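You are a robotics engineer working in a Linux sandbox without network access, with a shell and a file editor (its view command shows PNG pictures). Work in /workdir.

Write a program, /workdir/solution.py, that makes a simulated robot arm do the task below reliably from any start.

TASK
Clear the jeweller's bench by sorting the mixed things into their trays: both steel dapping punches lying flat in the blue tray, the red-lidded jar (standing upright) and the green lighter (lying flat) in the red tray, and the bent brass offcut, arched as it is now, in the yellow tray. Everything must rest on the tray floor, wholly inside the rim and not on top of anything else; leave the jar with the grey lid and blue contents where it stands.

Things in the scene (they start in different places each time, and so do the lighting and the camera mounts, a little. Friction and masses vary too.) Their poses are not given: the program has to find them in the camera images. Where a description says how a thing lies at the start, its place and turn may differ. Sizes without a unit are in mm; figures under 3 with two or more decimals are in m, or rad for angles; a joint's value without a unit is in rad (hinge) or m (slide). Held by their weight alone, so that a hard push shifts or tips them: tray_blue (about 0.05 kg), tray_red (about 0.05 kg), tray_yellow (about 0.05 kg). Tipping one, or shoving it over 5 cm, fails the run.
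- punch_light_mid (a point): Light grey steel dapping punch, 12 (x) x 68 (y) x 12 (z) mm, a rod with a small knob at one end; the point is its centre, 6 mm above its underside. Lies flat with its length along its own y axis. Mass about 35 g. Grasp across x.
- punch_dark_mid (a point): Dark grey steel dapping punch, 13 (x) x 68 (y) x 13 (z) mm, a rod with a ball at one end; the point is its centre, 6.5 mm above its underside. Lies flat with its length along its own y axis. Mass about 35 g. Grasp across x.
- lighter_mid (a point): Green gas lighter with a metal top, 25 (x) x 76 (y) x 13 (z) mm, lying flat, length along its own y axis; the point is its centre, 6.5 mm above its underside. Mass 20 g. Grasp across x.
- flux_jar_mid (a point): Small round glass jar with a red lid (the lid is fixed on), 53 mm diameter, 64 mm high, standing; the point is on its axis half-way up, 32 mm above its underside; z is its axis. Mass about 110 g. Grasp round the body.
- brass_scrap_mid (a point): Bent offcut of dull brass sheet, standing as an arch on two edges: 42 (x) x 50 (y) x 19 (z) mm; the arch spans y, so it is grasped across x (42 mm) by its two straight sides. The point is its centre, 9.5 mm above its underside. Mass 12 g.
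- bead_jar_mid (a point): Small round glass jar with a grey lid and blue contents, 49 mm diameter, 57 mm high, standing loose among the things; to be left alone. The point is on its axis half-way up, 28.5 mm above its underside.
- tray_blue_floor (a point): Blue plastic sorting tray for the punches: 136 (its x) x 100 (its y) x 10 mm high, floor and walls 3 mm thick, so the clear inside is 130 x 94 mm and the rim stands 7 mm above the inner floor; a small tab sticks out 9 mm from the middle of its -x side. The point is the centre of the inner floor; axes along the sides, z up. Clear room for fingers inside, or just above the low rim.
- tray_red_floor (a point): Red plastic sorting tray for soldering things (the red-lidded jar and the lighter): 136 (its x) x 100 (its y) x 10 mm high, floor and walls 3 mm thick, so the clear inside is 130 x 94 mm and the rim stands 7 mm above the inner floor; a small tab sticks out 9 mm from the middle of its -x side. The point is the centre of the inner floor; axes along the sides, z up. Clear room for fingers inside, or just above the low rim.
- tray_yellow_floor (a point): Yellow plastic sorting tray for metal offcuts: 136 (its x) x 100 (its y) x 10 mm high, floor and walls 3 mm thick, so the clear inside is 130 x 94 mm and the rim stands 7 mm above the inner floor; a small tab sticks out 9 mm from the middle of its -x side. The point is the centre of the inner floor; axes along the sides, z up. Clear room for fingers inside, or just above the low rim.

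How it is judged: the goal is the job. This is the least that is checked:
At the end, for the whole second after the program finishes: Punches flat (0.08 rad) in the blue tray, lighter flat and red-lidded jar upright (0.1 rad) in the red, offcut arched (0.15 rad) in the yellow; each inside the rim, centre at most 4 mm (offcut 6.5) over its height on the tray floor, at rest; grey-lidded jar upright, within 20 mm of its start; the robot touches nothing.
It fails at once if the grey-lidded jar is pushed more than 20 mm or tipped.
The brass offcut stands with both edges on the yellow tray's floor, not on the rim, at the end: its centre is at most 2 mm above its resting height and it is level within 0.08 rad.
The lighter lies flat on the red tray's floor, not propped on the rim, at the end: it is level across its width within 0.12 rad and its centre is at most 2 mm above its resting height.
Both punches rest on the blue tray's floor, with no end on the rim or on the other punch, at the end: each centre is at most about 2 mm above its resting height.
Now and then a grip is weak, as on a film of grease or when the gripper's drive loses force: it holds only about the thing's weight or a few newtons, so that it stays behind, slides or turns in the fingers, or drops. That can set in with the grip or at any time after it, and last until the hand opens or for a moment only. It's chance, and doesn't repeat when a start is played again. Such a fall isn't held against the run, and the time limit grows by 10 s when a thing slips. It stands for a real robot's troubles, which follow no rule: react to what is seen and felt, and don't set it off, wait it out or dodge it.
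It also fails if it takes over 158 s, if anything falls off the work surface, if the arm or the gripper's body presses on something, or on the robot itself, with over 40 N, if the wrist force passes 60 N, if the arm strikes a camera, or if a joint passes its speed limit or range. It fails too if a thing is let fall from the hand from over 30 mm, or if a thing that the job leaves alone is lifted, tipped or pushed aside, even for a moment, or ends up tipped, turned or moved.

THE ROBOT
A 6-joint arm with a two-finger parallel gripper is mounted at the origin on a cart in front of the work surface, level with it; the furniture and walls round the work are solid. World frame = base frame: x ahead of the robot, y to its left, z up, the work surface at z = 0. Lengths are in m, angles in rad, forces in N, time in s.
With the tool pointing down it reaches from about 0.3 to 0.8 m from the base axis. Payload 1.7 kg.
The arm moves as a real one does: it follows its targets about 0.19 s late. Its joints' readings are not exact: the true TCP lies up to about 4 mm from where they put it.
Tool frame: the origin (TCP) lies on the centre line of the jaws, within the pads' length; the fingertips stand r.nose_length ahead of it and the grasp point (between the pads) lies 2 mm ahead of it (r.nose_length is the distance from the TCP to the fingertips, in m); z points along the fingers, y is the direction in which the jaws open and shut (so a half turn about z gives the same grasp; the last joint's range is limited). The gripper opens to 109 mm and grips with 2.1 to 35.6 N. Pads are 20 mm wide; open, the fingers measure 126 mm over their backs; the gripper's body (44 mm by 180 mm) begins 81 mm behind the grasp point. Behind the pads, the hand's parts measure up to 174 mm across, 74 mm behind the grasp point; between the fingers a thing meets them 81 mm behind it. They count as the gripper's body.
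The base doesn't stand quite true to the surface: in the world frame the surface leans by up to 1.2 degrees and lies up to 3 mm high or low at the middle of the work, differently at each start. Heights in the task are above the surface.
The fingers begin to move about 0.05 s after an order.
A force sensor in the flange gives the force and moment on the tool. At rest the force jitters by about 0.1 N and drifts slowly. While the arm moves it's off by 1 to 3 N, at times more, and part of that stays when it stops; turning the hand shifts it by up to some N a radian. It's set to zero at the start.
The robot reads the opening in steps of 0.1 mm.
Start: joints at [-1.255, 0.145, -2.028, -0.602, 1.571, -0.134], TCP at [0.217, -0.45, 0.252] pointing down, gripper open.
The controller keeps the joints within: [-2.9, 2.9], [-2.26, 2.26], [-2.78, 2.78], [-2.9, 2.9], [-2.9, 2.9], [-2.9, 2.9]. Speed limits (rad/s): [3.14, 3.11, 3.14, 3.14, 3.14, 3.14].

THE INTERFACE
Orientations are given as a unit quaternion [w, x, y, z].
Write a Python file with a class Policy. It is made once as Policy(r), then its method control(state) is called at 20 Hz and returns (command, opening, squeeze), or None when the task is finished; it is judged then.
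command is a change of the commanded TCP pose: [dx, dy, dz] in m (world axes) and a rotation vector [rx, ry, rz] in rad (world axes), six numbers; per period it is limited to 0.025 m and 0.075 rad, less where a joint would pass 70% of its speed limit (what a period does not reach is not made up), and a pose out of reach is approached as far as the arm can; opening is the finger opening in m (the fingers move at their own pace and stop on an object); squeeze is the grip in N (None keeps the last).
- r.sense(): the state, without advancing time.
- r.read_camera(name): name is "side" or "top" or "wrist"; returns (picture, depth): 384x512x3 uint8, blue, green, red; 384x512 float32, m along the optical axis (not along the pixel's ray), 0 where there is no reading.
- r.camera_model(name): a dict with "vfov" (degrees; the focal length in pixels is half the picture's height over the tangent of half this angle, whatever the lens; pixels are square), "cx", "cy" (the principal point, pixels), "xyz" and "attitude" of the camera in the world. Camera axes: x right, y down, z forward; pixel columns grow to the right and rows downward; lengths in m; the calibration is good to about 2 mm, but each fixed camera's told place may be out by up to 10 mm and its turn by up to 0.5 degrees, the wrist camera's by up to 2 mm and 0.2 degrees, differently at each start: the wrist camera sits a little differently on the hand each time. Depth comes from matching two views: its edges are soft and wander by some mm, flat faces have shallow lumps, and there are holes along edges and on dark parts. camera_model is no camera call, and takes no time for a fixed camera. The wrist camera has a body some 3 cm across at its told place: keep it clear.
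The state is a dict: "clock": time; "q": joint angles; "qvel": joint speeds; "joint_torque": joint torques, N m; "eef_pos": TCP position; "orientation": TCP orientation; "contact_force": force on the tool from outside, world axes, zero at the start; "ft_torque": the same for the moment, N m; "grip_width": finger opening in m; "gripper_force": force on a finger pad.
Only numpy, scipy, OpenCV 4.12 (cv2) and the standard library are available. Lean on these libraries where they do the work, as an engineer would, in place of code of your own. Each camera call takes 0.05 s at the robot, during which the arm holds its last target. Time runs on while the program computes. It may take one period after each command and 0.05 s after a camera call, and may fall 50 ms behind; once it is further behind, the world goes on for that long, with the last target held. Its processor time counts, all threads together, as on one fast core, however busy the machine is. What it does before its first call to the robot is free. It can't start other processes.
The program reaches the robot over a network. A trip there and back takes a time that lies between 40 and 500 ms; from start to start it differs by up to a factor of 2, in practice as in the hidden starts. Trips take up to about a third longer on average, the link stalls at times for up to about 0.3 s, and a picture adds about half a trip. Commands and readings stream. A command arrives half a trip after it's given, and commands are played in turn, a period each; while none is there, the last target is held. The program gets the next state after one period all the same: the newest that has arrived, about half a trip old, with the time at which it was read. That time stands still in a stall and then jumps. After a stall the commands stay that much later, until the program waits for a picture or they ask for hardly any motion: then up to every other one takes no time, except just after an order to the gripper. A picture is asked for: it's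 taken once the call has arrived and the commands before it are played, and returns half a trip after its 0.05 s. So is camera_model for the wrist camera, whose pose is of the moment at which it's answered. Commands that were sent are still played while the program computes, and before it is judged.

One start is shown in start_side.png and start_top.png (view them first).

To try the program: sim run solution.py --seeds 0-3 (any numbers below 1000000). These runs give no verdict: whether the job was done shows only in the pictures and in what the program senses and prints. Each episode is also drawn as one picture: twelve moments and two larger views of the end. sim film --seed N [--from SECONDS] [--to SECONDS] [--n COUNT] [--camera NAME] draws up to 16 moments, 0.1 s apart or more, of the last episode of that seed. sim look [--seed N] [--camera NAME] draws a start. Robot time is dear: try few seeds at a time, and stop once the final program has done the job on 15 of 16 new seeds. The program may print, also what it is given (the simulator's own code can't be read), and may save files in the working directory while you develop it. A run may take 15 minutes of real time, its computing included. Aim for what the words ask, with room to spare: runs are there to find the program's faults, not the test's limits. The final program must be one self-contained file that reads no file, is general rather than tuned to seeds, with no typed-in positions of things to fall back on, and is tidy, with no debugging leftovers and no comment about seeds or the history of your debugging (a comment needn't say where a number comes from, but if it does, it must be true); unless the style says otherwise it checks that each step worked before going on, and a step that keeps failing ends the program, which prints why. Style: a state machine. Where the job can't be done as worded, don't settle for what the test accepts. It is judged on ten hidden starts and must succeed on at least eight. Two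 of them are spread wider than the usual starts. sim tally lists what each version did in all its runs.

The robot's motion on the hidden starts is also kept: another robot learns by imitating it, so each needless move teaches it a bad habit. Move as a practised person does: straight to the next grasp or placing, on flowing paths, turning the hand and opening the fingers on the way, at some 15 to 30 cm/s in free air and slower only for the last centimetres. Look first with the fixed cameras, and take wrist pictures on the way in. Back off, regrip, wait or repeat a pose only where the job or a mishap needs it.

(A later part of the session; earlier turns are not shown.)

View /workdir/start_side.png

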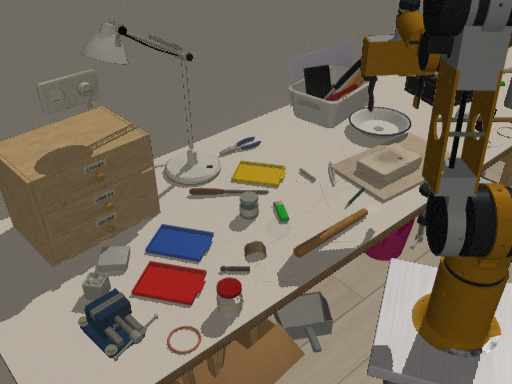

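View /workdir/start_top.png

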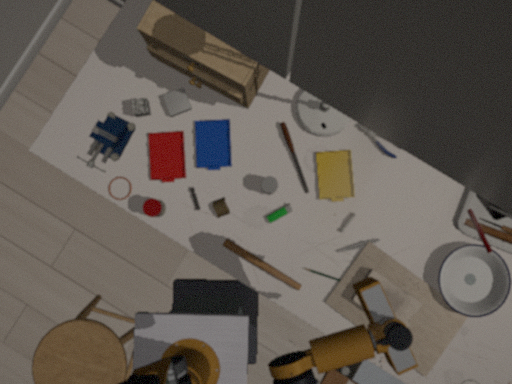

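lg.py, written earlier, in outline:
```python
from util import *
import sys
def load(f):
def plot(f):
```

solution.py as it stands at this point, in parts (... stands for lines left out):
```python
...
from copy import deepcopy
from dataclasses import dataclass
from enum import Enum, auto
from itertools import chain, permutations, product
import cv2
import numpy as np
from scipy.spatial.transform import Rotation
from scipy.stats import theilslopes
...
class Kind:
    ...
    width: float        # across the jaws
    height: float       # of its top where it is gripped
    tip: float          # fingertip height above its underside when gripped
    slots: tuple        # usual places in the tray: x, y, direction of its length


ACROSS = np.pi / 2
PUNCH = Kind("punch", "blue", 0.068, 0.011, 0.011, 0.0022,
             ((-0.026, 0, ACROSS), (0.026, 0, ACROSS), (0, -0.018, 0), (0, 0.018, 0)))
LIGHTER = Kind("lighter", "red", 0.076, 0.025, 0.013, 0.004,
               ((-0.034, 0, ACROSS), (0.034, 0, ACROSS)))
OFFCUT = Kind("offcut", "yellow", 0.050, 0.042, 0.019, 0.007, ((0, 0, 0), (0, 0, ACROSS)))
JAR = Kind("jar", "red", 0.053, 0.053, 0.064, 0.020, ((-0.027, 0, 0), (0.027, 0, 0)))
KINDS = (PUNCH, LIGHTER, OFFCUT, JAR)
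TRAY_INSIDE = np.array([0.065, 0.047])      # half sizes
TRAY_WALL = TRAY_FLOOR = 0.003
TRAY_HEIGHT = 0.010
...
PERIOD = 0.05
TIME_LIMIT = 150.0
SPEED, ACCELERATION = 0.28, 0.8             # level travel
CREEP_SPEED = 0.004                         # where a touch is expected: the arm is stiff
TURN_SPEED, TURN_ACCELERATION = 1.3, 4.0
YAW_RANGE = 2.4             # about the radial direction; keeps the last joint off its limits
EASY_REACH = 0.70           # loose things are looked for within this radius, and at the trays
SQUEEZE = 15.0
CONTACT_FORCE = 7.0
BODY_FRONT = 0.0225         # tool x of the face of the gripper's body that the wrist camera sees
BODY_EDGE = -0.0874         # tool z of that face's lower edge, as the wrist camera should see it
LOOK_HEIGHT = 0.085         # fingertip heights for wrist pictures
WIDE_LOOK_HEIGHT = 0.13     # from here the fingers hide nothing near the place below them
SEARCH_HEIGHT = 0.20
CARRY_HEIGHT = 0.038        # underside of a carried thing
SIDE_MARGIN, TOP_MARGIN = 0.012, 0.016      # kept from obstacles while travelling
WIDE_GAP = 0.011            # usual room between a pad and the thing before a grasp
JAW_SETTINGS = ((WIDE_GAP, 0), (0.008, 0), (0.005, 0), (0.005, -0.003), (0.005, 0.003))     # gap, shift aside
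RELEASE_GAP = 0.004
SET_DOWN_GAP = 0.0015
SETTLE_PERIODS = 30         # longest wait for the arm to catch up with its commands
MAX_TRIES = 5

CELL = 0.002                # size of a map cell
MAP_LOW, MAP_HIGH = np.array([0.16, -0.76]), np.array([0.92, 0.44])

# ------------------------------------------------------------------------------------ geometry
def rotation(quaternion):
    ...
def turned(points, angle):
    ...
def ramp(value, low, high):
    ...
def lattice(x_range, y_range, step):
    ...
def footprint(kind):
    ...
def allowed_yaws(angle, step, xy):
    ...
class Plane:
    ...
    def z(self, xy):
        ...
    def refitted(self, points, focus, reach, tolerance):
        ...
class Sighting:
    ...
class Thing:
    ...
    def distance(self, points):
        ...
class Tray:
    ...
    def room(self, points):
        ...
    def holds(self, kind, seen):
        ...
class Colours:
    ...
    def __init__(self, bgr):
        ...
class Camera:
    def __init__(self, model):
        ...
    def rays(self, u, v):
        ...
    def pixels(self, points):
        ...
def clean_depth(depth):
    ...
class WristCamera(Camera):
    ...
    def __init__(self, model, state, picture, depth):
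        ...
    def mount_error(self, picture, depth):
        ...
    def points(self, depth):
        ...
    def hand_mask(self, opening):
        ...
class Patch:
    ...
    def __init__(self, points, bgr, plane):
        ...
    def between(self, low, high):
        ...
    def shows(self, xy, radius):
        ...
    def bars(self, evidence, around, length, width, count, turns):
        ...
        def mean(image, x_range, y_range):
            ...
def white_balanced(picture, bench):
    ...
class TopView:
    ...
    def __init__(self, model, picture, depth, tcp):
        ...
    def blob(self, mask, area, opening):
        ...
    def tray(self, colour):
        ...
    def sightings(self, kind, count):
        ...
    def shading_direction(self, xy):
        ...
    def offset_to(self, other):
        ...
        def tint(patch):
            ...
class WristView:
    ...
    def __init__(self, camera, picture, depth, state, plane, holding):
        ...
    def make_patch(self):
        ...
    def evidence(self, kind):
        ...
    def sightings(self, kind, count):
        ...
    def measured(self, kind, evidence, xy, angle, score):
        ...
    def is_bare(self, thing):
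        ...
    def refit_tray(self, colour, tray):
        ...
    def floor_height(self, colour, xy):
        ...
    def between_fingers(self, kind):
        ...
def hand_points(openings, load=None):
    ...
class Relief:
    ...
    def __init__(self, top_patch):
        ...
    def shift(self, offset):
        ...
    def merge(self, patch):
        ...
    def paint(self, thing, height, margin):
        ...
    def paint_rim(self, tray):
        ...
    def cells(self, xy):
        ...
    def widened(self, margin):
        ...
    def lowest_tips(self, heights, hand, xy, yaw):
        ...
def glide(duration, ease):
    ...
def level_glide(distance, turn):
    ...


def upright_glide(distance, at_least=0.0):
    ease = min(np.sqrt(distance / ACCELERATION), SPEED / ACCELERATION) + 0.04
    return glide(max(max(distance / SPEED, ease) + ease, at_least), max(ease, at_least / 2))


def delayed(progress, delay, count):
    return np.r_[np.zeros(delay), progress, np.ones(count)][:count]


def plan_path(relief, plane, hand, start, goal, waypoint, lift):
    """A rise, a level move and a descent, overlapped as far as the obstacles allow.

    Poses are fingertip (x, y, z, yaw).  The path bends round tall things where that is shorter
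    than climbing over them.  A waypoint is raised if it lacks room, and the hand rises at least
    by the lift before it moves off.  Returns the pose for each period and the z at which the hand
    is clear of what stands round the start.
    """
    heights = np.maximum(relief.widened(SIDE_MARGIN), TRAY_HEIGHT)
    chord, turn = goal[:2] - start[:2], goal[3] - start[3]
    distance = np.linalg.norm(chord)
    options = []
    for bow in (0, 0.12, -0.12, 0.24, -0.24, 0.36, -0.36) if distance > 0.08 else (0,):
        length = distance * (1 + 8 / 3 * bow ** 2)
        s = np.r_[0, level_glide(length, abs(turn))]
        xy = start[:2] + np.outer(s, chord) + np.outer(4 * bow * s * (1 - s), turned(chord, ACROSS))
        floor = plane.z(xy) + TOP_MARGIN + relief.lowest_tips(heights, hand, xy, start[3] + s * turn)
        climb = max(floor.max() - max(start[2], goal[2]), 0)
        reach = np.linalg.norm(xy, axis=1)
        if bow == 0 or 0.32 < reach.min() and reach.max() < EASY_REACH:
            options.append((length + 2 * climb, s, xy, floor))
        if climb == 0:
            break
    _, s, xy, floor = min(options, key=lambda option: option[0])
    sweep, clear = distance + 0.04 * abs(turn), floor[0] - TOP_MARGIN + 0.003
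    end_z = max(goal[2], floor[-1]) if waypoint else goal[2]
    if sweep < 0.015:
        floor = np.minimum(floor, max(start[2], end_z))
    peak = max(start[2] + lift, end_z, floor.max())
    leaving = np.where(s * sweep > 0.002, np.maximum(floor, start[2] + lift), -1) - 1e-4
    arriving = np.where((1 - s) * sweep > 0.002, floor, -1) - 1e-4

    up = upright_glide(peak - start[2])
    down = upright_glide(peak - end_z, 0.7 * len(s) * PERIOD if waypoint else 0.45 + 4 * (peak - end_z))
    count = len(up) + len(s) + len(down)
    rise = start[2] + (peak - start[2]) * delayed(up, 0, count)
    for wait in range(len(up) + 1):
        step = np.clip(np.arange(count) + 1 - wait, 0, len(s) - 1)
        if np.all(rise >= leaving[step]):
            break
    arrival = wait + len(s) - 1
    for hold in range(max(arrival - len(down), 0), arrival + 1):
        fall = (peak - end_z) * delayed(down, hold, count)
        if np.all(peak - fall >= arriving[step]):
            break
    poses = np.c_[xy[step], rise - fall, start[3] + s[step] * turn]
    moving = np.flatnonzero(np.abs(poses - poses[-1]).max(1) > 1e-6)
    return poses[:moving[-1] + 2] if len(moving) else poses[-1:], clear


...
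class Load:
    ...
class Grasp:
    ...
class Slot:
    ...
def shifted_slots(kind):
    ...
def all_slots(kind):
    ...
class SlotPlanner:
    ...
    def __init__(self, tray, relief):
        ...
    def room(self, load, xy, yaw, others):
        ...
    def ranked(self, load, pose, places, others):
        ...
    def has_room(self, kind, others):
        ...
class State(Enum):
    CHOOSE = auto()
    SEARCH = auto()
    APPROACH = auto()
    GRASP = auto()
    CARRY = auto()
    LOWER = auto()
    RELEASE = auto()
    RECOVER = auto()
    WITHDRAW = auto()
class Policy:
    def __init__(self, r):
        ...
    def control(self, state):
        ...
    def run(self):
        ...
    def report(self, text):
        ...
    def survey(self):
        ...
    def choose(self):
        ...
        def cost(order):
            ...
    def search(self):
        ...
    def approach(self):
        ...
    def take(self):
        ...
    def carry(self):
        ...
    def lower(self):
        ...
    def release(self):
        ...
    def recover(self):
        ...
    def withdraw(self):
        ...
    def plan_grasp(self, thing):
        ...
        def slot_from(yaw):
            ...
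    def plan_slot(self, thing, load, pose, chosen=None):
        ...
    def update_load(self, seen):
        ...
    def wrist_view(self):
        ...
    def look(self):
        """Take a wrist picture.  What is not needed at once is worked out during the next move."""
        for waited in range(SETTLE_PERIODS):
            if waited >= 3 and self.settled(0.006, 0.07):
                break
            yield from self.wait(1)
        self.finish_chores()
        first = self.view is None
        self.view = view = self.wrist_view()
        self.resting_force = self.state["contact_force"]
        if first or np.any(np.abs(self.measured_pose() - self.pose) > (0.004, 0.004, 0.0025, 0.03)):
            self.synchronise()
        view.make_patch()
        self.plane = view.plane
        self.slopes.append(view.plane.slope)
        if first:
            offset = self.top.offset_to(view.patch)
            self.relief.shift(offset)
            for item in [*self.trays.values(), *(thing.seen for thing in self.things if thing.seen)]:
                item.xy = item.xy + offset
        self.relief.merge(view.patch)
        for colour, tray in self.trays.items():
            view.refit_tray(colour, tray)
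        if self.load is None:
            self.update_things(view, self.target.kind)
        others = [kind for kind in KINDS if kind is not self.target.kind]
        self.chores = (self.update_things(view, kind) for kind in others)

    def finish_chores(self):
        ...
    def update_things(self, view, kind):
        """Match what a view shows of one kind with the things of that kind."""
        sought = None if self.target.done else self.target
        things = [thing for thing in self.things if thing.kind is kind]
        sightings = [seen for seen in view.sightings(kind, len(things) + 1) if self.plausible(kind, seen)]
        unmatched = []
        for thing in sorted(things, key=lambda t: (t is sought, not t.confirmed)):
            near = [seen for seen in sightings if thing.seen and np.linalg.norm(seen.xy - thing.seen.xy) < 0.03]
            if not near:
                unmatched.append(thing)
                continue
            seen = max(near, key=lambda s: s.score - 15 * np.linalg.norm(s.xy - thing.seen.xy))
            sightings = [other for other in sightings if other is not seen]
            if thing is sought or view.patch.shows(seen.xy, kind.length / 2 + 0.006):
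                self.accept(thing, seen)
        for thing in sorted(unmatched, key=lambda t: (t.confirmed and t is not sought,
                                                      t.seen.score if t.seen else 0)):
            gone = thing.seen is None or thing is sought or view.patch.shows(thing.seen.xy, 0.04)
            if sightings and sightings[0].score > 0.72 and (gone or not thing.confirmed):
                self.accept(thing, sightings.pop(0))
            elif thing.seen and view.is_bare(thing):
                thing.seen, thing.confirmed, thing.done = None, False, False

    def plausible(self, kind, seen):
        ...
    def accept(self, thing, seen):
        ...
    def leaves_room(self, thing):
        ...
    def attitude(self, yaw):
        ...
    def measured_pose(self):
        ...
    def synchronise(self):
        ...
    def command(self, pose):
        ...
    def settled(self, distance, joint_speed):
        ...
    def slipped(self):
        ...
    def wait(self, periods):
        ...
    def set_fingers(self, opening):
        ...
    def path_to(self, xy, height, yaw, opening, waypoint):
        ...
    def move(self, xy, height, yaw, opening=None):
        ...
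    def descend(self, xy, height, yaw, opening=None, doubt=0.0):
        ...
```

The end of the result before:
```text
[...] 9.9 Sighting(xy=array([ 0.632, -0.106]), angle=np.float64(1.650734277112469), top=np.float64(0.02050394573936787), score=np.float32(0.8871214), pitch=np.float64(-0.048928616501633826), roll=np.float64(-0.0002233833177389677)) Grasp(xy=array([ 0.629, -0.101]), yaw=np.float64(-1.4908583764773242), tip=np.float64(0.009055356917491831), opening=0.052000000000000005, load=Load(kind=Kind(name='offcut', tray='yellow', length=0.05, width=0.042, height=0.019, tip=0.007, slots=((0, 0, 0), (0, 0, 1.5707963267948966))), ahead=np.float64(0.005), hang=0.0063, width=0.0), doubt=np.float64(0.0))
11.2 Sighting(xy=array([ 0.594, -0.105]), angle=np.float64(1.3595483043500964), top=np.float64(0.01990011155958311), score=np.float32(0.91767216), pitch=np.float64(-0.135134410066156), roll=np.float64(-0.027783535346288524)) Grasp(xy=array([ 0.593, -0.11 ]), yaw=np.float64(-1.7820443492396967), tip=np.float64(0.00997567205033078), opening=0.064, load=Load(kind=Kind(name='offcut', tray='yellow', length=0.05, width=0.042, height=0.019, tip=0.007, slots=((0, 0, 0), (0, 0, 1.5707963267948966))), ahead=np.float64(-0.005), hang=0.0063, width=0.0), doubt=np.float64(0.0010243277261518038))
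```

```bash
cd /workdir; python3 - <<'E'
from lg import *
np.set_printoptions(suppress=True,linewidth=200,precision=1)
L=load('runs/r18965195.pkl')
for k in L['tick']:
    c=k[0]['clock']
    if 3.35<c<3.9 or 26.9<c<27.5 or 28.05<c<28.7: print('%.2f'%c,'meas %.1f cmd %.1f'%((k[0]['eef_pos'][2]-.014-k[6])*1e3,(k[1][2]-k[6])*1e3),'%.1f'%(k[0]['grip_width']*1e3),k[0]['contact_force'],k[3])
for f in glob.glob('runs/*'):
    T=load(f)['tick'];o=[];cur=[]
    for k in T:
        if k[3] and k[3][0]=='take' and 'punch' in k[3][1]: cur.append((k[0]['eef_pos'][2]-.014-k[6])*1e3)
        elif cur: o.append('%.1f/%.1f'%(min(cur),cur[-1]));cur=[]
    print(f,o)
E
```

```text
3.40 meas 16.1 cmd 2.2 32.9 [ 0.7  0.8 -0.5] ('take', 'first punch')
3.44 meas 10.3 cmd 2.2 32.9 [ 0.3  0.6 -0.1] ('take', 'first punch')
3.50 meas 4.7 cmd 2.2 32.9 [ 0.6 -0.  -0.3] ('take', 'first punch')
3.55 meas 2.1 cmd 2.2 32.9 [ 0.3  0.2 -0.5] ('take', 'first punch')
3.59 meas 1.4 cmd 2.2 32.9 [-14.8  14.3  22.6] ('take', 'first punch')
3.65 meas 1.6 cmd 2.2 32.9 [ 0.1 -0.2 -0. ] ('take', 'first punch')
3.70 meas 1.9 cmd 2.2 32.4 [ 0.4  0.2 -0.6] ('take', 'first punch')
3.74 meas 1.9 cmd 2.2 28.7 [ 0.3 -0.1 -0.3] ('take', 'first punch')
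3.78 meas 1.8 cmd 2.2 23.3 [ 0.   0.4 -0.3] ('take', 'first punch')
3.85 meas 1.6 cmd 2.2 13.5 [ 0.  -0.  -0.1] ('take', 'first punch')
26.92 meas 91.3 cmd 85.0 32.9 [-0.4 -0.1  0.2] ('approach', 'second punch')
26.98 meas 90.4 cmd 85.0 32.9 [-0.3 -0.1  0.1] ('approach', 'second punch')
27.02 meas 89.8 cmd 85.0 32.9 [-0.   0.1 -0. ] ('approach', 'second punch')
27.07 meas 89.5 cmd 88.0 32.9 [ 0.5  0.2 -0.2] ('take', 'second punch')
27.35 meas 87.7 cmd 87.1 32.9 [ 0.3  0.1 -0. ] ('take', 'second punch')
27.41 meas 87.6 cmd 84.8 32.9 [ 0.5  0.2 -0.1] ('take', 'second punch')
27.46 meas 87.5 cmd 80.4 32.9 [1. 0. 0.] ('take', 'second punch')
28.09 meas 22.0 cmd 2.2 32.9 [-0.2 -0.2 -0.5] ('take', 'second punch')
28.16 meas 11.3 cmd 2.2 32.9 [ 0.1  0.2 -0.7] ('take', 'second punch')
28.20 meas 6.5 cmd 2.2 32.9 [ 0.   1.  -0.6] ('take', 'second punch')
28.25 meas 2.7 cmd 2.2 32.9 [-0.2  0.7 -0.6] ('take', 'second punch')
28.31 meas 1.0 cmd 2.2 32.9 [-28.1  -2.1  29.8] ('take', 'second punch')
28.35 meas 0.9 cmd 2.2 32.2 [-33.   -3.8  32. ] ('take', 'second punch')
28.40 meas 1.2 cmd 2.2 32.7 [-1.1  0.4 -0. ] ('take', 'second punch')
28.45 meas 1.3 cmd 2.2 29.5 [-0.5  0.4  0.2] ('take', 'second punch')
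28.51 meas 1.2 cmd 2.2 22.2 [-0.2  0.6 -0.1] ('take', 'second punch')
28.55 meas 1.2 cmd 2.2 15.9 [-0.2  0.6 -0.2] ('take', 'second punch')
28.60 meas 1.2 cmd 2.2 10.8 [-0.4  0.5 -0.2] ('take', 'second punch')
28.66 meas 1.3 cmd 2.2 10.8 [-0.7  0.2 -0.6] ('take', 'second punch')
runs/r18965195.pkl ['1.4/1.6', '8.5/8.5', '0.9/1.3', '4.8/4.8']
runs/r18965494.pkl ['1.5/3.2', '2.2/2.7']
runs/r18966064.pkl ['1.6/2.5', '2.0/2.1']
runs/r18965080.pkl ['1.3/2.5', '10.6/11.3', '2.0/2.1']
```

```bash
cd /workdir; cat > ed10.py <<'E'
s=open('solution.py').read()
def rep(a,b):
    global s
    assert a in s,a
    s=s.replace(a,b)
rep("0.011, 0.011, 0.0022,","0.011, 0.011, 0.0026,")
rep('''def delayed(''','''def landing_glide(distance):
    """A brisk start and a long, slow end."""
    count = int(np.ceil((0.5 + 5 * distance) / PERIOD))
    t = (np.arange(count) + 0.5) / count
    speed = t ** 1.5 * (1 - t) ** 3
    return np.cumsum(speed) / speed.sum()


def delayed(''')
rep("    down = upright_glide(peak - end_z, 0.7 * len(s) * PERIOD if waypoint else 0.45 + 4 * (peak - end_z))",
    "    down = upright_glide(peak - end_z, 0.7 * len(s) * PERIOD) if waypoint else landing_glide(peak - end_z)")
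rep('''        if first or np.any(np.abs(self.measured_pose() - self.pose) > (0.004, 0.004, 0.0025, 0.03)):
            self.synchronise()
''','''        error = self.measured_pose() - self.pose
        if first or abs(error[3]) > 0.03:
            self.synchronise()
        else:               # a small error is the arm still creeping in, and goes by itself
            self.pose[:3] += error[:3] - np.clip(error[:3], -CREEP_ERROR, CREEP_ERROR)
''')
rep("SETTLE_PERIODS = 30 ","CREEP_ERROR = 0.0017\nSETTLE_PERIODS = 30 ")
rep('''        for thing in sorted(unmatched, key=lambda t: (t.confirmed and t is not sought,
                                                      t.seen.score if t.seen else 0)):''','''        for thing in sorted(unmatched, key=lambda t: (t is not sought, t.confirmed,
                                                      t.seen.score if t.seen else 0)):''')
open('solution.py','w').write(s)
E
python3 ed10.py; sed -n 1,70p solution.py; sed -n '/- policy/,$p' solution.py; awk 'length>110' solution.py
```

```text
"""Clear the jeweller's bench: sort two punches, a lighter, a jar and an offcut into their trays.

The top camera gives a first guess of everything.  Each thing then goes through the states
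APPROACH, GRASP, CARRY, LOWER and RELEASE.  A wrist picture on the way in corrects each guess, the
finger opening is watched while a thing is held, and a picture at the release confirms the result.
Lengths are in m and angles in rad; a height is measured from the bench, a z in the world frame.
"""
from copy import deepcopy
from dataclasses import dataclass
from enum import Enum, auto
from itertools import chain, permutations, product

import cv2
import numpy as np
from scipy.spatial.transform import Rotation
from scipy.stats import theilslopes

cv2.setNumThreads(1)

# ------------------------------------------------------------------------------------ the job


@dataclass(frozen=True)
class Kind:
    name: str
    tray: str
    length: float       # along the pads
    width: float        # across the jaws
    height: float       # of its top where it is gripped
    tip: float          # fingertip height above its underside when gripped
    slots: tuple        # usual places in the tray: x, y, direction of its length


ACROSS = np.pi / 2
PUNCH = Kind("punch", "blue", 0.068, 0.011, 0.011, 0.0026,
             ((-0.026, 0, ACROSS), (0.026, 0, ACROSS), (0, -0.018, 0), (0, 0.018, 0)))
LIGHTER = Kind("lighter", "red", 0.076, 0.025, 0.013, 0.004,
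               ((-0.034, 0, ACROSS), (0.034, 0, ACROSS)))
OFFCUT = Kind("offcut", "yellow", 0.050, 0.042, 0.019, 0.007, ((0, 0, 0), (0, 0, ACROSS)))
JAR = Kind("jar", "red", 0.053, 0.053, 0.064, 0.020, ((-0.027, 0, 0), (0.027, 0, 0)))
KINDS = (PUNCH, LIGHTER, OFFCUT, JAR)

TRAY_INSIDE = np.array([0.065, 0.047])      # half sizes
TRAY_WALL = TRAY_FLOOR = 0.003
TRAY_HEIGHT = 0.010

# ------------------------------------------------------------------------------------ the robot

PERIOD = 0.05
TIME_LIMIT = 150.0
SPEED, ACCELERATION = 0.28, 0.8             # level travel
CREEP_SPEED = 0.004                         # where a touch is expected: the arm is stiff
TURN_SPEED, TURN_ACCELERATION = 1.3, 4.0
YAW_RANGE = 2.4             # about the radial direction; keeps the last joint off its limits
EASY_REACH = 0.70           # loose things are looked for within this radius, and at the trays
SQUEEZE = 15.0
CONTACT_FORCE = 7.0
BODY_FRONT = 0.0225         # tool x of the face of the gripper's body that the wrist camera sees
BODY_EDGE = -0.0874         # tool z of that face's lower edge, as the wrist camera should see it

LOOK_HEIGHT = 0.085         # fingertip heights for wrist pictures
WIDE_LOOK_HEIGHT = 0.13     # from here the fingers hide nothing near the place below them
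SEARCH_HEIGHT = 0.20
CARRY_HEIGHT = 0.038        # underside of a carried thing
SIDE_MARGIN, TOP_MARGIN = 0.012, 0.016      # kept from obstacles while travelling
WIDE_GAP = 0.011            # usual room between a pad and the thing before a grasp
JAW_SETTINGS = ((WIDE_GAP, 0), (0.008, 0), (0.005, 0), (0.005, -0.003), (0.005, 0.003))     # gap, shift aside
RELEASE_GAP = 0.004
SET_DOWN_GAP = 0.0015
CREEP_ERROR = 0.0017
# ------------------------------------------------------------------------------------ policy


class State(Enum):
    CHOOSE = auto()
    SEARCH = auto()
    APPROACH = auto()
    GRASP = auto()
    CARRY = auto()
    LOWER = auto()
    RELEASE = auto()
    RECOVER = auto()
    WITHDRAW = auto()


class Policy:
    def __init__(self, r):
        self.r = r
        self.state = r.sense()
        self.opening = self.state["grip_width"]
        self.things = [Thing(PUNCH, "first punch"), Thing(PUNCH, "second punch"),
                       Thing(LIGHTER, "lighter"), Thing(OFFCUT, "offcut"), Thing(JAR, "jar")]
        self.target = self.load = self.grasp = self.slot = self.view = None
        self.velocity = np.zeros(4)
        self.chores = iter(())
        self.trouble = None
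        self.steps = self.run()

    def control(self, state):
        self.state = state
        next(self.chores, None)
        command = next(self.steps, None)
        return None if command is None else (command, self.opening, SQUEEZE)

    def run(self):
        handlers = {State.CHOOSE: self.choose, State.SEARCH: self.search,
                    State.APPROACH: self.approach, State.GRASP: self.take, State.CARRY: self.carry,
                    State.LOWER: self.lower, State.RELEASE: self.release,
                    State.RECOVER: self.recover, State.WITHDRAW: self.withdraw}
        state = self.survey()
        while state is not None:
            state = yield from handlers[state]()
        print(f"Stopped: {self.trouble}." if self.trouble else "Done: all five things are in their trays.")

    def report(self, text):
        self.target.status = text
        print(f"{self.state['clock']:5.1f} s  {self.target.name}: {text}")

    # ---- states

    def survey(self):
        """Guess everything from the top camera and calibrate the wrist camera."""
        self.top = TopView(self.r.camera_model("top"), *self.r.read_camera("top"), self.state["eef_pos"])
        picture, depth = self.r.read_camera("wrist")
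        model = self.r.camera_model("wrist")
        self.state = self.r.sense()
        self.camera = WristCamera(model, self.state, picture, depth)
        self.plane, self.slopes = self.top.plane, []
        self.relief = Relief(self.top.patch)
        self.pose = np.zeros(4)
        self.synchronise()
        self.trays = {colour: self.top.tray(colour) for colour in ("blue", "red", "yellow")}
        for colour, tray in self.trays.items():
            if tray is None:
                self.trouble = f"the {colour} tray is not in the top picture"
                return None
        for kind in KINDS:
            things = [thing for thing in self.things if thing.kind is kind]
            for thing, seen in zip(things, self.top.sightings(kind, len(things))):
                thing.seen = seen
        return State.CHOOSE

    def choose(self):
        """Take the first thing of the order with the least empty travel."""
        yield from ()
        left = [thing for thing in self.things if not thing.done]
        hopeful = [thing for thing in left if thing.tries < MAX_TRIES]
        if not hopeful or self.state["clock"] > TIME_LIMIT:
            self.trouble = "; ".join(f"no time was left for the {thing.name}" if thing in hopeful
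                                     else f"gave up on the {thing.name} ({thing.status})" for thing in left)
            return State.WITHDRAW
        located = [thing for thing in hopeful if thing.seen]
        if not located:
            self.target = hopeful[0]
            return State.SEARCH

        def cost(order):
            stops = [self.pose[:2]] + [self.trays[thing.kind.tray].xy for thing in order]
            travel = sum(np.linalg.norm(thing.seen.xy - stop) for thing, stop in zip(order, stops))
            kinds = [thing.kind for thing in order]
            jar_in_the_way = JAR in kinds and LIGHTER in kinds[kinds.index(JAR):]
            doubtful = not order[0].confirmed and order[0].seen.score < 0.8
            return travel + 0.3 * jar_in_the_way + 0.5 * doubtful
        self.target = min(permutations(located), key=cost)[0]
        return State.APPROACH

    def search(self):
        """Look for a lost thing from higher up: here first, then before each tray."""
        here = self.pose[:2] * min(0.52 / np.linalg.norm(self.pose[:2]), 1)
        places = [here] + sorted(
            (tray.xy * (1 - 0.14 / np.linalg.norm(tray.xy)) for tray in self.trays.values()),
            key=lambda xy: np.linalg.norm(xy - self.pose[:2]))
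        self.report("searching")
        for xy in places:
            yield from self.move(xy, SEARCH_HEIGHT, np.arctan2(xy[1], xy[0]))
            yield from self.look()
            if self.target.seen:
                return State.CHOOSE
        self.report("not found")
        self.target.tries = MAX_TRIES
        return State.CHOOSE

    def approach(self):
        """Come over the thing with the fingers ready, and see exactly how it lies."""
        thing = self.target
        if thing.tries >= MAX_TRIES or self.state["clock"] > TIME_LIMIT:
            return State.CHOOSE
        thing.tries += 1
        grasp = self.plan_grasp(thing)
        unsure = self.view is None or thing.tries > 1
        height = max(WIDE_LOOK_HEIGHT if unsure else LOOK_HEIGHT, thing.seen.top + 0.035)
        expected = thing.seen
        yield from self.move(thing.seen.xy, height, grasp.yaw, thing.kind.width + 2 * WIDE_GAP)
        yield from self.look()
        if thing.seen is None or thing.seen is expected:
            self.report("not where it was expected")
            thing.seen, thing.confirmed = None, False
            return State.SEARCH if thing.tries > 1 else State.CHOOSE
        if thing.done:
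            self.report("already rests in its tray")
            return State.CHOOSE
        if np.linalg.norm(thing.seen.xy - self.pose[:2]) > 0.08:
            return State.APPROACH
        self.grasp = self.plan_grasp(thing)
        return State.GRASP

    def take(self):
        """Go down, close the fingers, and check that they stopped on the thing."""
        thing, grasp = self.target, self.grasp
        blocked = yield from self.descend(grasp.xy, grasp.tip, grasp.yaw, grasp.opening, grasp.doubt)
        if blocked:
            self.report("the fingers met something on the way down")
            return State.CHOOSE
        yield from self.set_fingers(0.0)
        if not 0.8 * thing.kind.width < self.state["grip_width"] < thing.kind.width + 0.006:
            self.report(f"the fingers closed to {self.state['grip_width'] * 1000:.0f} mm")
            yield from self.set_fingers(grasp.opening)
            return State.CHOOSE
        self.load = grasp.load
        self.load.width = self.state["grip_width"]
        self.load.hang += self.measured_pose()[2] - self.plane.z(self.pose) - grasp.tip
        self.relief.paint(thing, 0, 0.005)
        return State.CARRY

    def carry(self):
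        """Bring the thing over its slot, and see the tray and how the thing sits in the hand."""
        load = self.load
        slot = self.plan_slot(self.target, load, self.pose)
        height = max(CARRY_HEIGHT + load.hang, load.kind.height + 0.003)
        if (yield from self.move(slot.xy, height, slot.yaw)):
            return State.RECOVER
        yield from self.look()
        if self.slipped():
            return State.RECOVER
        seen = self.view.between_fingers(load.kind)
        if seen:
            self.update_load(seen)
        self.slot = self.plan_slot(self.target, load, self.pose, slot)
        if self.slot.blocked:
            self.trouble = f"the hand has no room to set the {self.target.name} down in its tray"
            return None
        return State.LOWER

    def lower(self):
        """Set the thing down on the tray's floor."""
        slot = self.slot
        floor = self.view.floor_height(self.load.kind.tray, slot.xy)
        yield from self.descend(slot.xy, floor + max(self.load.hang, 0.001) + SET_DOWN_GAP, slot.yaw)
        return State.RECOVER if self.slipped() else State.RELEASE

    def release(self):
        """Open the fingers and check that the thing rests on the tray's floor."""
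        thing, kind = self.target, self.target.kind
        self.opening = max(self.load.width, kind.width) + 2 * RELEASE_GAP
        expected = Sighting(self.pose[:2] + turned((self.load.ahead, 0), self.pose[3]),
                            self.pose[3], TRAY_FLOOR + kind.height)
        self.load = None
        yield from self.wait(4)
        seen = self.wrist_view().between_fingers(kind)
        self.synchronise()
        yield from self.set_fingers(self.opening)
        thing.seen = seen or expected
        thing.done = seen is not None and self.trays[kind.tray].holds(kind, seen)
        self.relief.paint(thing, thing.seen.top, 0)
        self.report("placed" if thing.done else "does not seem to rest on the tray's floor")
        return State.CHOOSE if thing.done else State.APPROACH

    def recover(self):
        """After a slip, expect the thing below the place where the fingers lost it."""
        thing = self.target
        self.report("slipped out of the fingers")
        thing.seen = Sighting(self.last_held[:2], self.last_held[3], thing.kind.height)
        self.load = None
        self.opening = self.state["grip_width"]
        self.relief.paint(thing, thing.kind.height, 0)
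        yield from ()
        return State.APPROACH

    def withdraw(self):
        """Lift the hand clear and take a last look."""
        height = max(LOOK_HEIGHT, self.pose[2] - self.plane.z(self.pose))
        yield from self.move(self.pose[:2], height, self.pose[3])
        if self.trouble:
            return None
        yield from self.look()
        self.finish_chores()
        return None if all(thing.done for thing in self.things) else State.CHOOSE

    # ---- decisions

    def plan_grasp(self, thing):
        """The grasp with room for the hand that needs the least turning, here and at the tray."""
        kind, seen = thing.kind, thing.seen
        in_tray = any(tray.room(seen.xy) > 0 for tray in self.trays.values())
        support = max(TRAY_FLOOR * in_tray, seen.top - kind.height - 0.002)
        depth = kind.tip - 0.0007 * max(thing.tries - 2, 0)     # deeper after repeated failures
        around = deepcopy(self.relief)
        around.paint(thing, 0, 0.005)
        for tray in self.trays.values():
            around.paint_rim(tray)
        levels = [(around.widened(margin), weight)
                  for margin, weight in ((0, 10.0), (0.002, 5.0), (0.004, 2.0), (0.008, 0.4))]

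        def slot_from(yaw):
            return self.plan_slot(thing, Load(kind, 0, kind.tip), np.r_[seen.xy, 0, yaw])

        if kind is JAR:
            yaws, alongs = allowed_yaws(self.pose[3], np.pi / 12, seen.xy), (0,)
            efforts = 0.6 * np.abs(yaws - slot_from(self.pose[3]).yaw)
        else:
            yaws = allowed_yaws(seen.angle, np.pi, seen.xy)
            alongs = (0, -0.005, 0.005) if kind is OFFCUT else (0, -0.006, 0.006, -0.013, 0.013)
            efforts = np.array([slot_from(yaw).cost for yaw in yaws])
        efforts += np.abs(yaws - self.pose[3]) + 0.3 * np.abs(yaws - np.arctan2(seen.xy[1], seen.xy[0]))

        best_cost, best = np.inf, None
        for (gap, aside), along in product(JAW_SETTINGS, alongs):
            opening = kind.width + 2 * gap
            xy = seen.xy + turned((along, 0), seen.angle) + turned((0, aside), yaws)
            tip = depth + max(support + seen.pitch * along * (support > 0), 0)
            hand = hand_points([opening, kind.width])
            overlaps = [np.maximum(around.lowest_tips(heights, hand, xy, yaws) + 0.001 - tip, 0)
                        for heights, _ in levels]
            costs = efforts + 40 * (abs(along) + WIDE_GAP - gap) + 150 * abs(aside)
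            costs += sum(weight * np.sqrt(overlap / 0.01) for overlap, (_, weight) in zip(overlaps, levels))
            i = np.argmin(costs)
            if costs[i] < best_cost:
                load = Load(kind, -along * np.cos(yaws[i] - seen.angle), depth)
                best_cost, best = costs[i], Grasp(xy[i], yaws[i], tip, opening, load, overlaps[1][i])
        return best

    def plan_slot(self, thing, load, pose, chosen=None):
        """Where to set a load down, coming from a pose, so that its tray-mate still fits in too."""
        kind, tray = load.kind, self.trays[load.kind.tray]
        planner = SlotPlanner(tray, self.relief)
        others = [other for other in self.things
                  if other is not thing and other.seen and tray.room(other.seen.xy) > -0.02]
        mates = [other for other in self.things
                 if other is not thing and other.kind.tray == kind.tray and not other.done]
        if chosen:
            slot = planner.ranked(load, pose, [chosen.place], others)[0]
            if slot.fits:
                return slot
        usual = planner.ranked(load, pose, kind.slots, others)
        if mates and not others:
            slots = chain(usual, planner.ranked(load, pose, shifted_slots(kind), others))
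            return next((slot for slot in slots if slot.fits and planner.has_room(
                mates[0].kind, [Thing(kind, thing.name, slot.sighting)])), usual[0])
        if usual[0].fits and abs(usual[0].yaw - pose[3]) < 1.7:
            return usual[0]
        return planner.ranked(load, pose, all_slots(kind), others)[0]

    def update_load(self, seen):
        """Allow for a thing that has slid or turned in the fingers."""
        load, kind = self.load, self.load.kind
        tilt = np.arctan(seen.pitch)
        lowest = seen.top - kind.height * np.cos(tilt) - kind.length / 2 * abs(np.sin(tilt))
        hang = self.measured_pose()[2] - self.plane.z(self.pose) - lowest
        ahead = turned(seen.xy - self.view.tcp[:2], -self.pose[3])[0] + kind.height * np.sin(tilt) * (kind is JAR)
        if hang > load.hang + 0.0035:
            self.report(f"hangs {(hang - load.hang) * 1000:.0f} mm lower than it was gripped")
            load.hang = hang
        if abs(ahead - load.ahead) > 0.002:
            load.ahead = ahead

    # ---- seeing

    def wrist_view(self):
        picture, depth = self.r.read_camera("wrist")
        self.state = self.r.sense()
        return WristView(self.camera, picture, depth, self.state, self.plane, self.load is not None)

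    def look(self):
        """Take a wrist picture.  What is not needed at once is worked out during the next move."""
        for waited in range(SETTLE_PERIODS):
            if waited >= 3 and self.settled(0.006, 0.07):
                break
            yield from self.wait(1)
        self.finish_chores()
        first = self.view is None
        self.view = view = self.wrist_view()
        self.resting_force = self.state["contact_force"]
        error = self.measured_pose() - self.pose
        if first or abs(error[3]) > 0.03:
            self.synchronise()
        else:               # a small error is the arm still creeping in, and goes by itself
            self.pose[:3] += error[:3] - np.clip(error[:3], -CREEP_ERROR, CREEP_ERROR)
        view.make_patch()
        self.plane = view.plane
        self.slopes.append(view.plane.slope)
        if first:
            offset = self.top.offset_to(view.patch)
            self.relief.shift(offset)
            for item in [*self.trays.values(), *(thing.seen for thing in self.things if thing.seen)]:
                item.xy = item.xy + offset
        self.relief.merge(view.patch)
        for colour, tray in self.trays.items():
            view.refit_tray(colour, tray)
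        if self.load is None:
            self.update_things(view, self.target.kind)
        others = [kind for kind in KINDS if kind is not self.target.kind]
        self.chores = (self.update_things(view, kind) for kind in others)

    def finish_chores(self):
        for _ in self.chores:
            pass

    def update_things(self, view, kind):
        """Match what a view shows of one kind with the things of that kind."""
        sought = None if self.target.done else self.target
        things = [thing for thing in self.things if thing.kind is kind]
        sightings = [seen for seen in view.sightings(kind, len(things) + 1) if self.plausible(kind, seen)]
        unmatched = []
        for thing in sorted(things, key=lambda t: (t is sought, not t.confirmed)):
            near = [seen for seen in sightings if thing.seen and np.linalg.norm(seen.xy - thing.seen.xy) < 0.03]
            if not near:
                unmatched.append(thing)
                continue
            seen = max(near, key=lambda s: s.score - 15 * np.linalg.norm(s.xy - thing.seen.xy))
            sightings = [other for other in sightings if other is not seen]
            if thing is sought or view.patch.shows(seen.xy, kind.length / 2 + 0.006):
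                self.accept(thing, seen)
        for thing in sorted(unmatched, key=lambda t: (t is not sought, t.confirmed,
                                                      t.seen.score if t.seen else 0)):
            gone = thing.seen is None or thing is sought or view.patch.shows(thing.seen.xy, 0.04)
            if sightings and sightings[0].score > 0.72 and (gone or not thing.confirmed):
                self.accept(thing, sightings.pop(0))
            elif thing.seen and view.is_bare(thing):
                thing.seen, thing.confirmed, thing.done = None, False, False

    def plausible(self, kind, seen):
        """Whether a sighting can be a loose thing: at a tray, or on the bench in easy reach."""
        if any(tray.room(seen.xy) > -0.04 for tray in self.trays.values()):
            return seen.top < kind.height + 0.016
        return np.linalg.norm(seen.xy) < EASY_REACH and abs(seen.top - kind.height) < 0.2 * kind.length

    def accept(self, thing, seen):
        """Take over a wrist sighting, and judge a thing anew if it has come to lie elsewhere."""
        unmoved = thing.done and np.linalg.norm(seen.xy - thing.seen.xy) < 0.008
        thing.seen, thing.confirmed = seen, True
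        if not unmoved:
            thing.done = self.trays[thing.kind.tray].holds(thing.kind, seen) and self.leaves_room(thing)

    def leaves_room(self, thing):
        """Whether whatever else belongs in the thing's tray still fits in."""
        planner = SlotPlanner(self.trays[thing.kind.tray], self.relief)
        return all(planner.has_room(other.kind, [thing]) for other in self.things
                   if other is not thing and other.kind.tray == thing.kind.tray and not other.done)

    # ---- moving

    def attitude(self, yaw):
        """The hand pointing square at the bench."""
        slope = np.mean(self.slopes, 0) if self.slopes else self.plane.slope
        return Rotation.from_rotvec([slope[1], -slope[0], 0]) * Rotation.from_euler("xz", [np.pi, yaw])

    def measured_pose(self):
        tool = rotation(self.state["orientation"]).as_matrix()
        tip = self.state["eef_pos"] + self.r.nose_length * tool[:, 2]
        yaw = np.arctan2(tool[1, 0], tool[0, 0])
        return np.r_[tip, yaw + 2 * np.pi * np.rint((self.pose[3] - yaw) / (2 * np.pi))]

    def synchronise(self):
        """With the arm at rest, count the next moves from where it really is."""
        self.pose = self.measured_pose()
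        self.hand = rotation(self.state["orientation"])

    def command(self, pose):
        """The command for one period that takes the hand to a fingertip pose."""
        level = self.attitude(self.pose[3]) * self.hand.inv()
        hand = (self.attitude(pose[3]) * self.attitude(self.pose[3]).inv()
                * Rotation.from_rotvec(0.2 * level.as_rotvec()) * self.hand)
        nose = (0, 0, self.r.nose_length)
        shift = pose[:3] - self.pose[:3] - hand.apply(nose) + self.hand.apply(nose)
        turn = (hand * self.hand.inv()).as_rotvec()
        self.velocity, self.pose, self.hand = pose - self.pose, np.array(pose), hand
        return np.r_[shift, turn]

    def settled(self, distance, joint_speed):
        """Whether the arm has caught up with its commands."""
        return (np.linalg.norm((self.measured_pose() - self.pose)[:3]) < distance
                and np.abs(self.state["qvel"]).max() < joint_speed)

    def slipped(self):
        if self.load is None:
            return False
        if self.state["grip_width"] > self.load.width - 0.001:
            self.last_held = self.measured_pose()
        return self.state["grip_width"] < 0.75 * self.load.width - 0.001

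    def wait(self, periods):
        for _ in range(periods):
            self.slipped()
            yield np.zeros(6)

    def set_fingers(self, opening):
        """Order an opening and wait until the fingers are there or have stopped on something."""
        self.opening = opening
        start = earlier = self.state
        for _ in range(40):
            width, clock = self.state["grip_width"], self.state["clock"]
            if abs(width - opening) < 0.002:
                return
            if clock - earlier["clock"] > 0.08:
                if abs(width - earlier["grip_width"]) < 0.0004 and abs(width - start["grip_width"]) > 0.002:
                    return
                earlier = self.state
            yield np.zeros(6)

    def path_to(self, xy, height, yaw, opening, waypoint):
        goal = np.r_[xy, self.plane.z(xy) + height, yaw]
        openings = [self.load.width] if self.load else [self.opening, opening or self.opening]
        # A thing that stays behind must come out of the fingers rather than be dragged along.
        lift = self.load.kind.height - self.load.hang if self.load and waypoint else 0.0
        return plan_path(self.relief, self.plane, hand_points(openings, self.load),
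                         self.pose, goal, waypoint, lift)

    def move(self, xy, height, yaw, opening=None):
        """Travel to a waypoint, setting the fingers once they are clear.  True if the load slips."""
        poses, clear = self.path_to(xy, height, yaw, opening, True)
        for pose in poses:
            if self.slipped():
                for _ in range(3):
                    yield self.command(self.pose + 0.6 * self.velocity)
                return True
            if opening is not None and self.measured_pose()[2] > clear:
                self.opening = opening
            yield self.command(pose)
        if opening is not None and self.opening != opening:
            yield from self.wait(4)
            yield from self.set_fingers(opening)
        return False

    def descend(self, xy, height, yaw, opening=None, doubt=0.0):
        """Go down to a grasp or a slot, backing off on contact.  True if stopped well short."""
        creep = np.arange(doubt + 0.001, 0, -CREEP_SPEED * PERIOD) if doubt > 0.001 else np.zeros(1)
        poses = self.path_to(xy, height + creep[0], yaw, opening, False)[0]
        poses = np.vstack([poses, poses[-1] + np.outer(creep[1:] - creep[0], (0, 0, 1, 0))])
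        goal = poses[-1]
        if opening is not None:
            self.opening = opening
        for i, pose in enumerate([*poses, *[goal] * SETTLE_PERIODS]):
            if self.state["contact_force"][2] - self.resting_force[2] > CONTACT_FORCE:
                touch = self.measured_pose()[2]
                yield self.command(np.r_[self.pose[:2], touch + 0.001, self.pose[3]])
                yield from self.wait(4)
                return touch > goal[2] + 0.003
            if self.slipped():
                return True
            if i >= len(poses) and self.settled(0.007, 0.25):
                break
            yield self.command(pose)
        return False
                fit = np.linalg.lstsq(np.c_[x * x, x * y, y * y, x, y, np.ones(len(x))], height, rcond=None)[0]
        blocked, close, near = (self.relief.lowest_tips(heights, hand_points([]), xy, yaw) > TRAY_FLOOR + load.hang
        return any(self.ranked(load, pose, places, others)[0].fits for places in (kind.slots, all_slots(kind)))
        ahead = turned(seen.xy - self.view.tcp[:2], -self.pose[3])[0] + kind.height * np.sin(tilt) * (kind is JAR)
            near = [seen for seen in sightings if thing.seen and np.linalg.norm(seen.xy - thing.seen.xy) < 0.03]
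```

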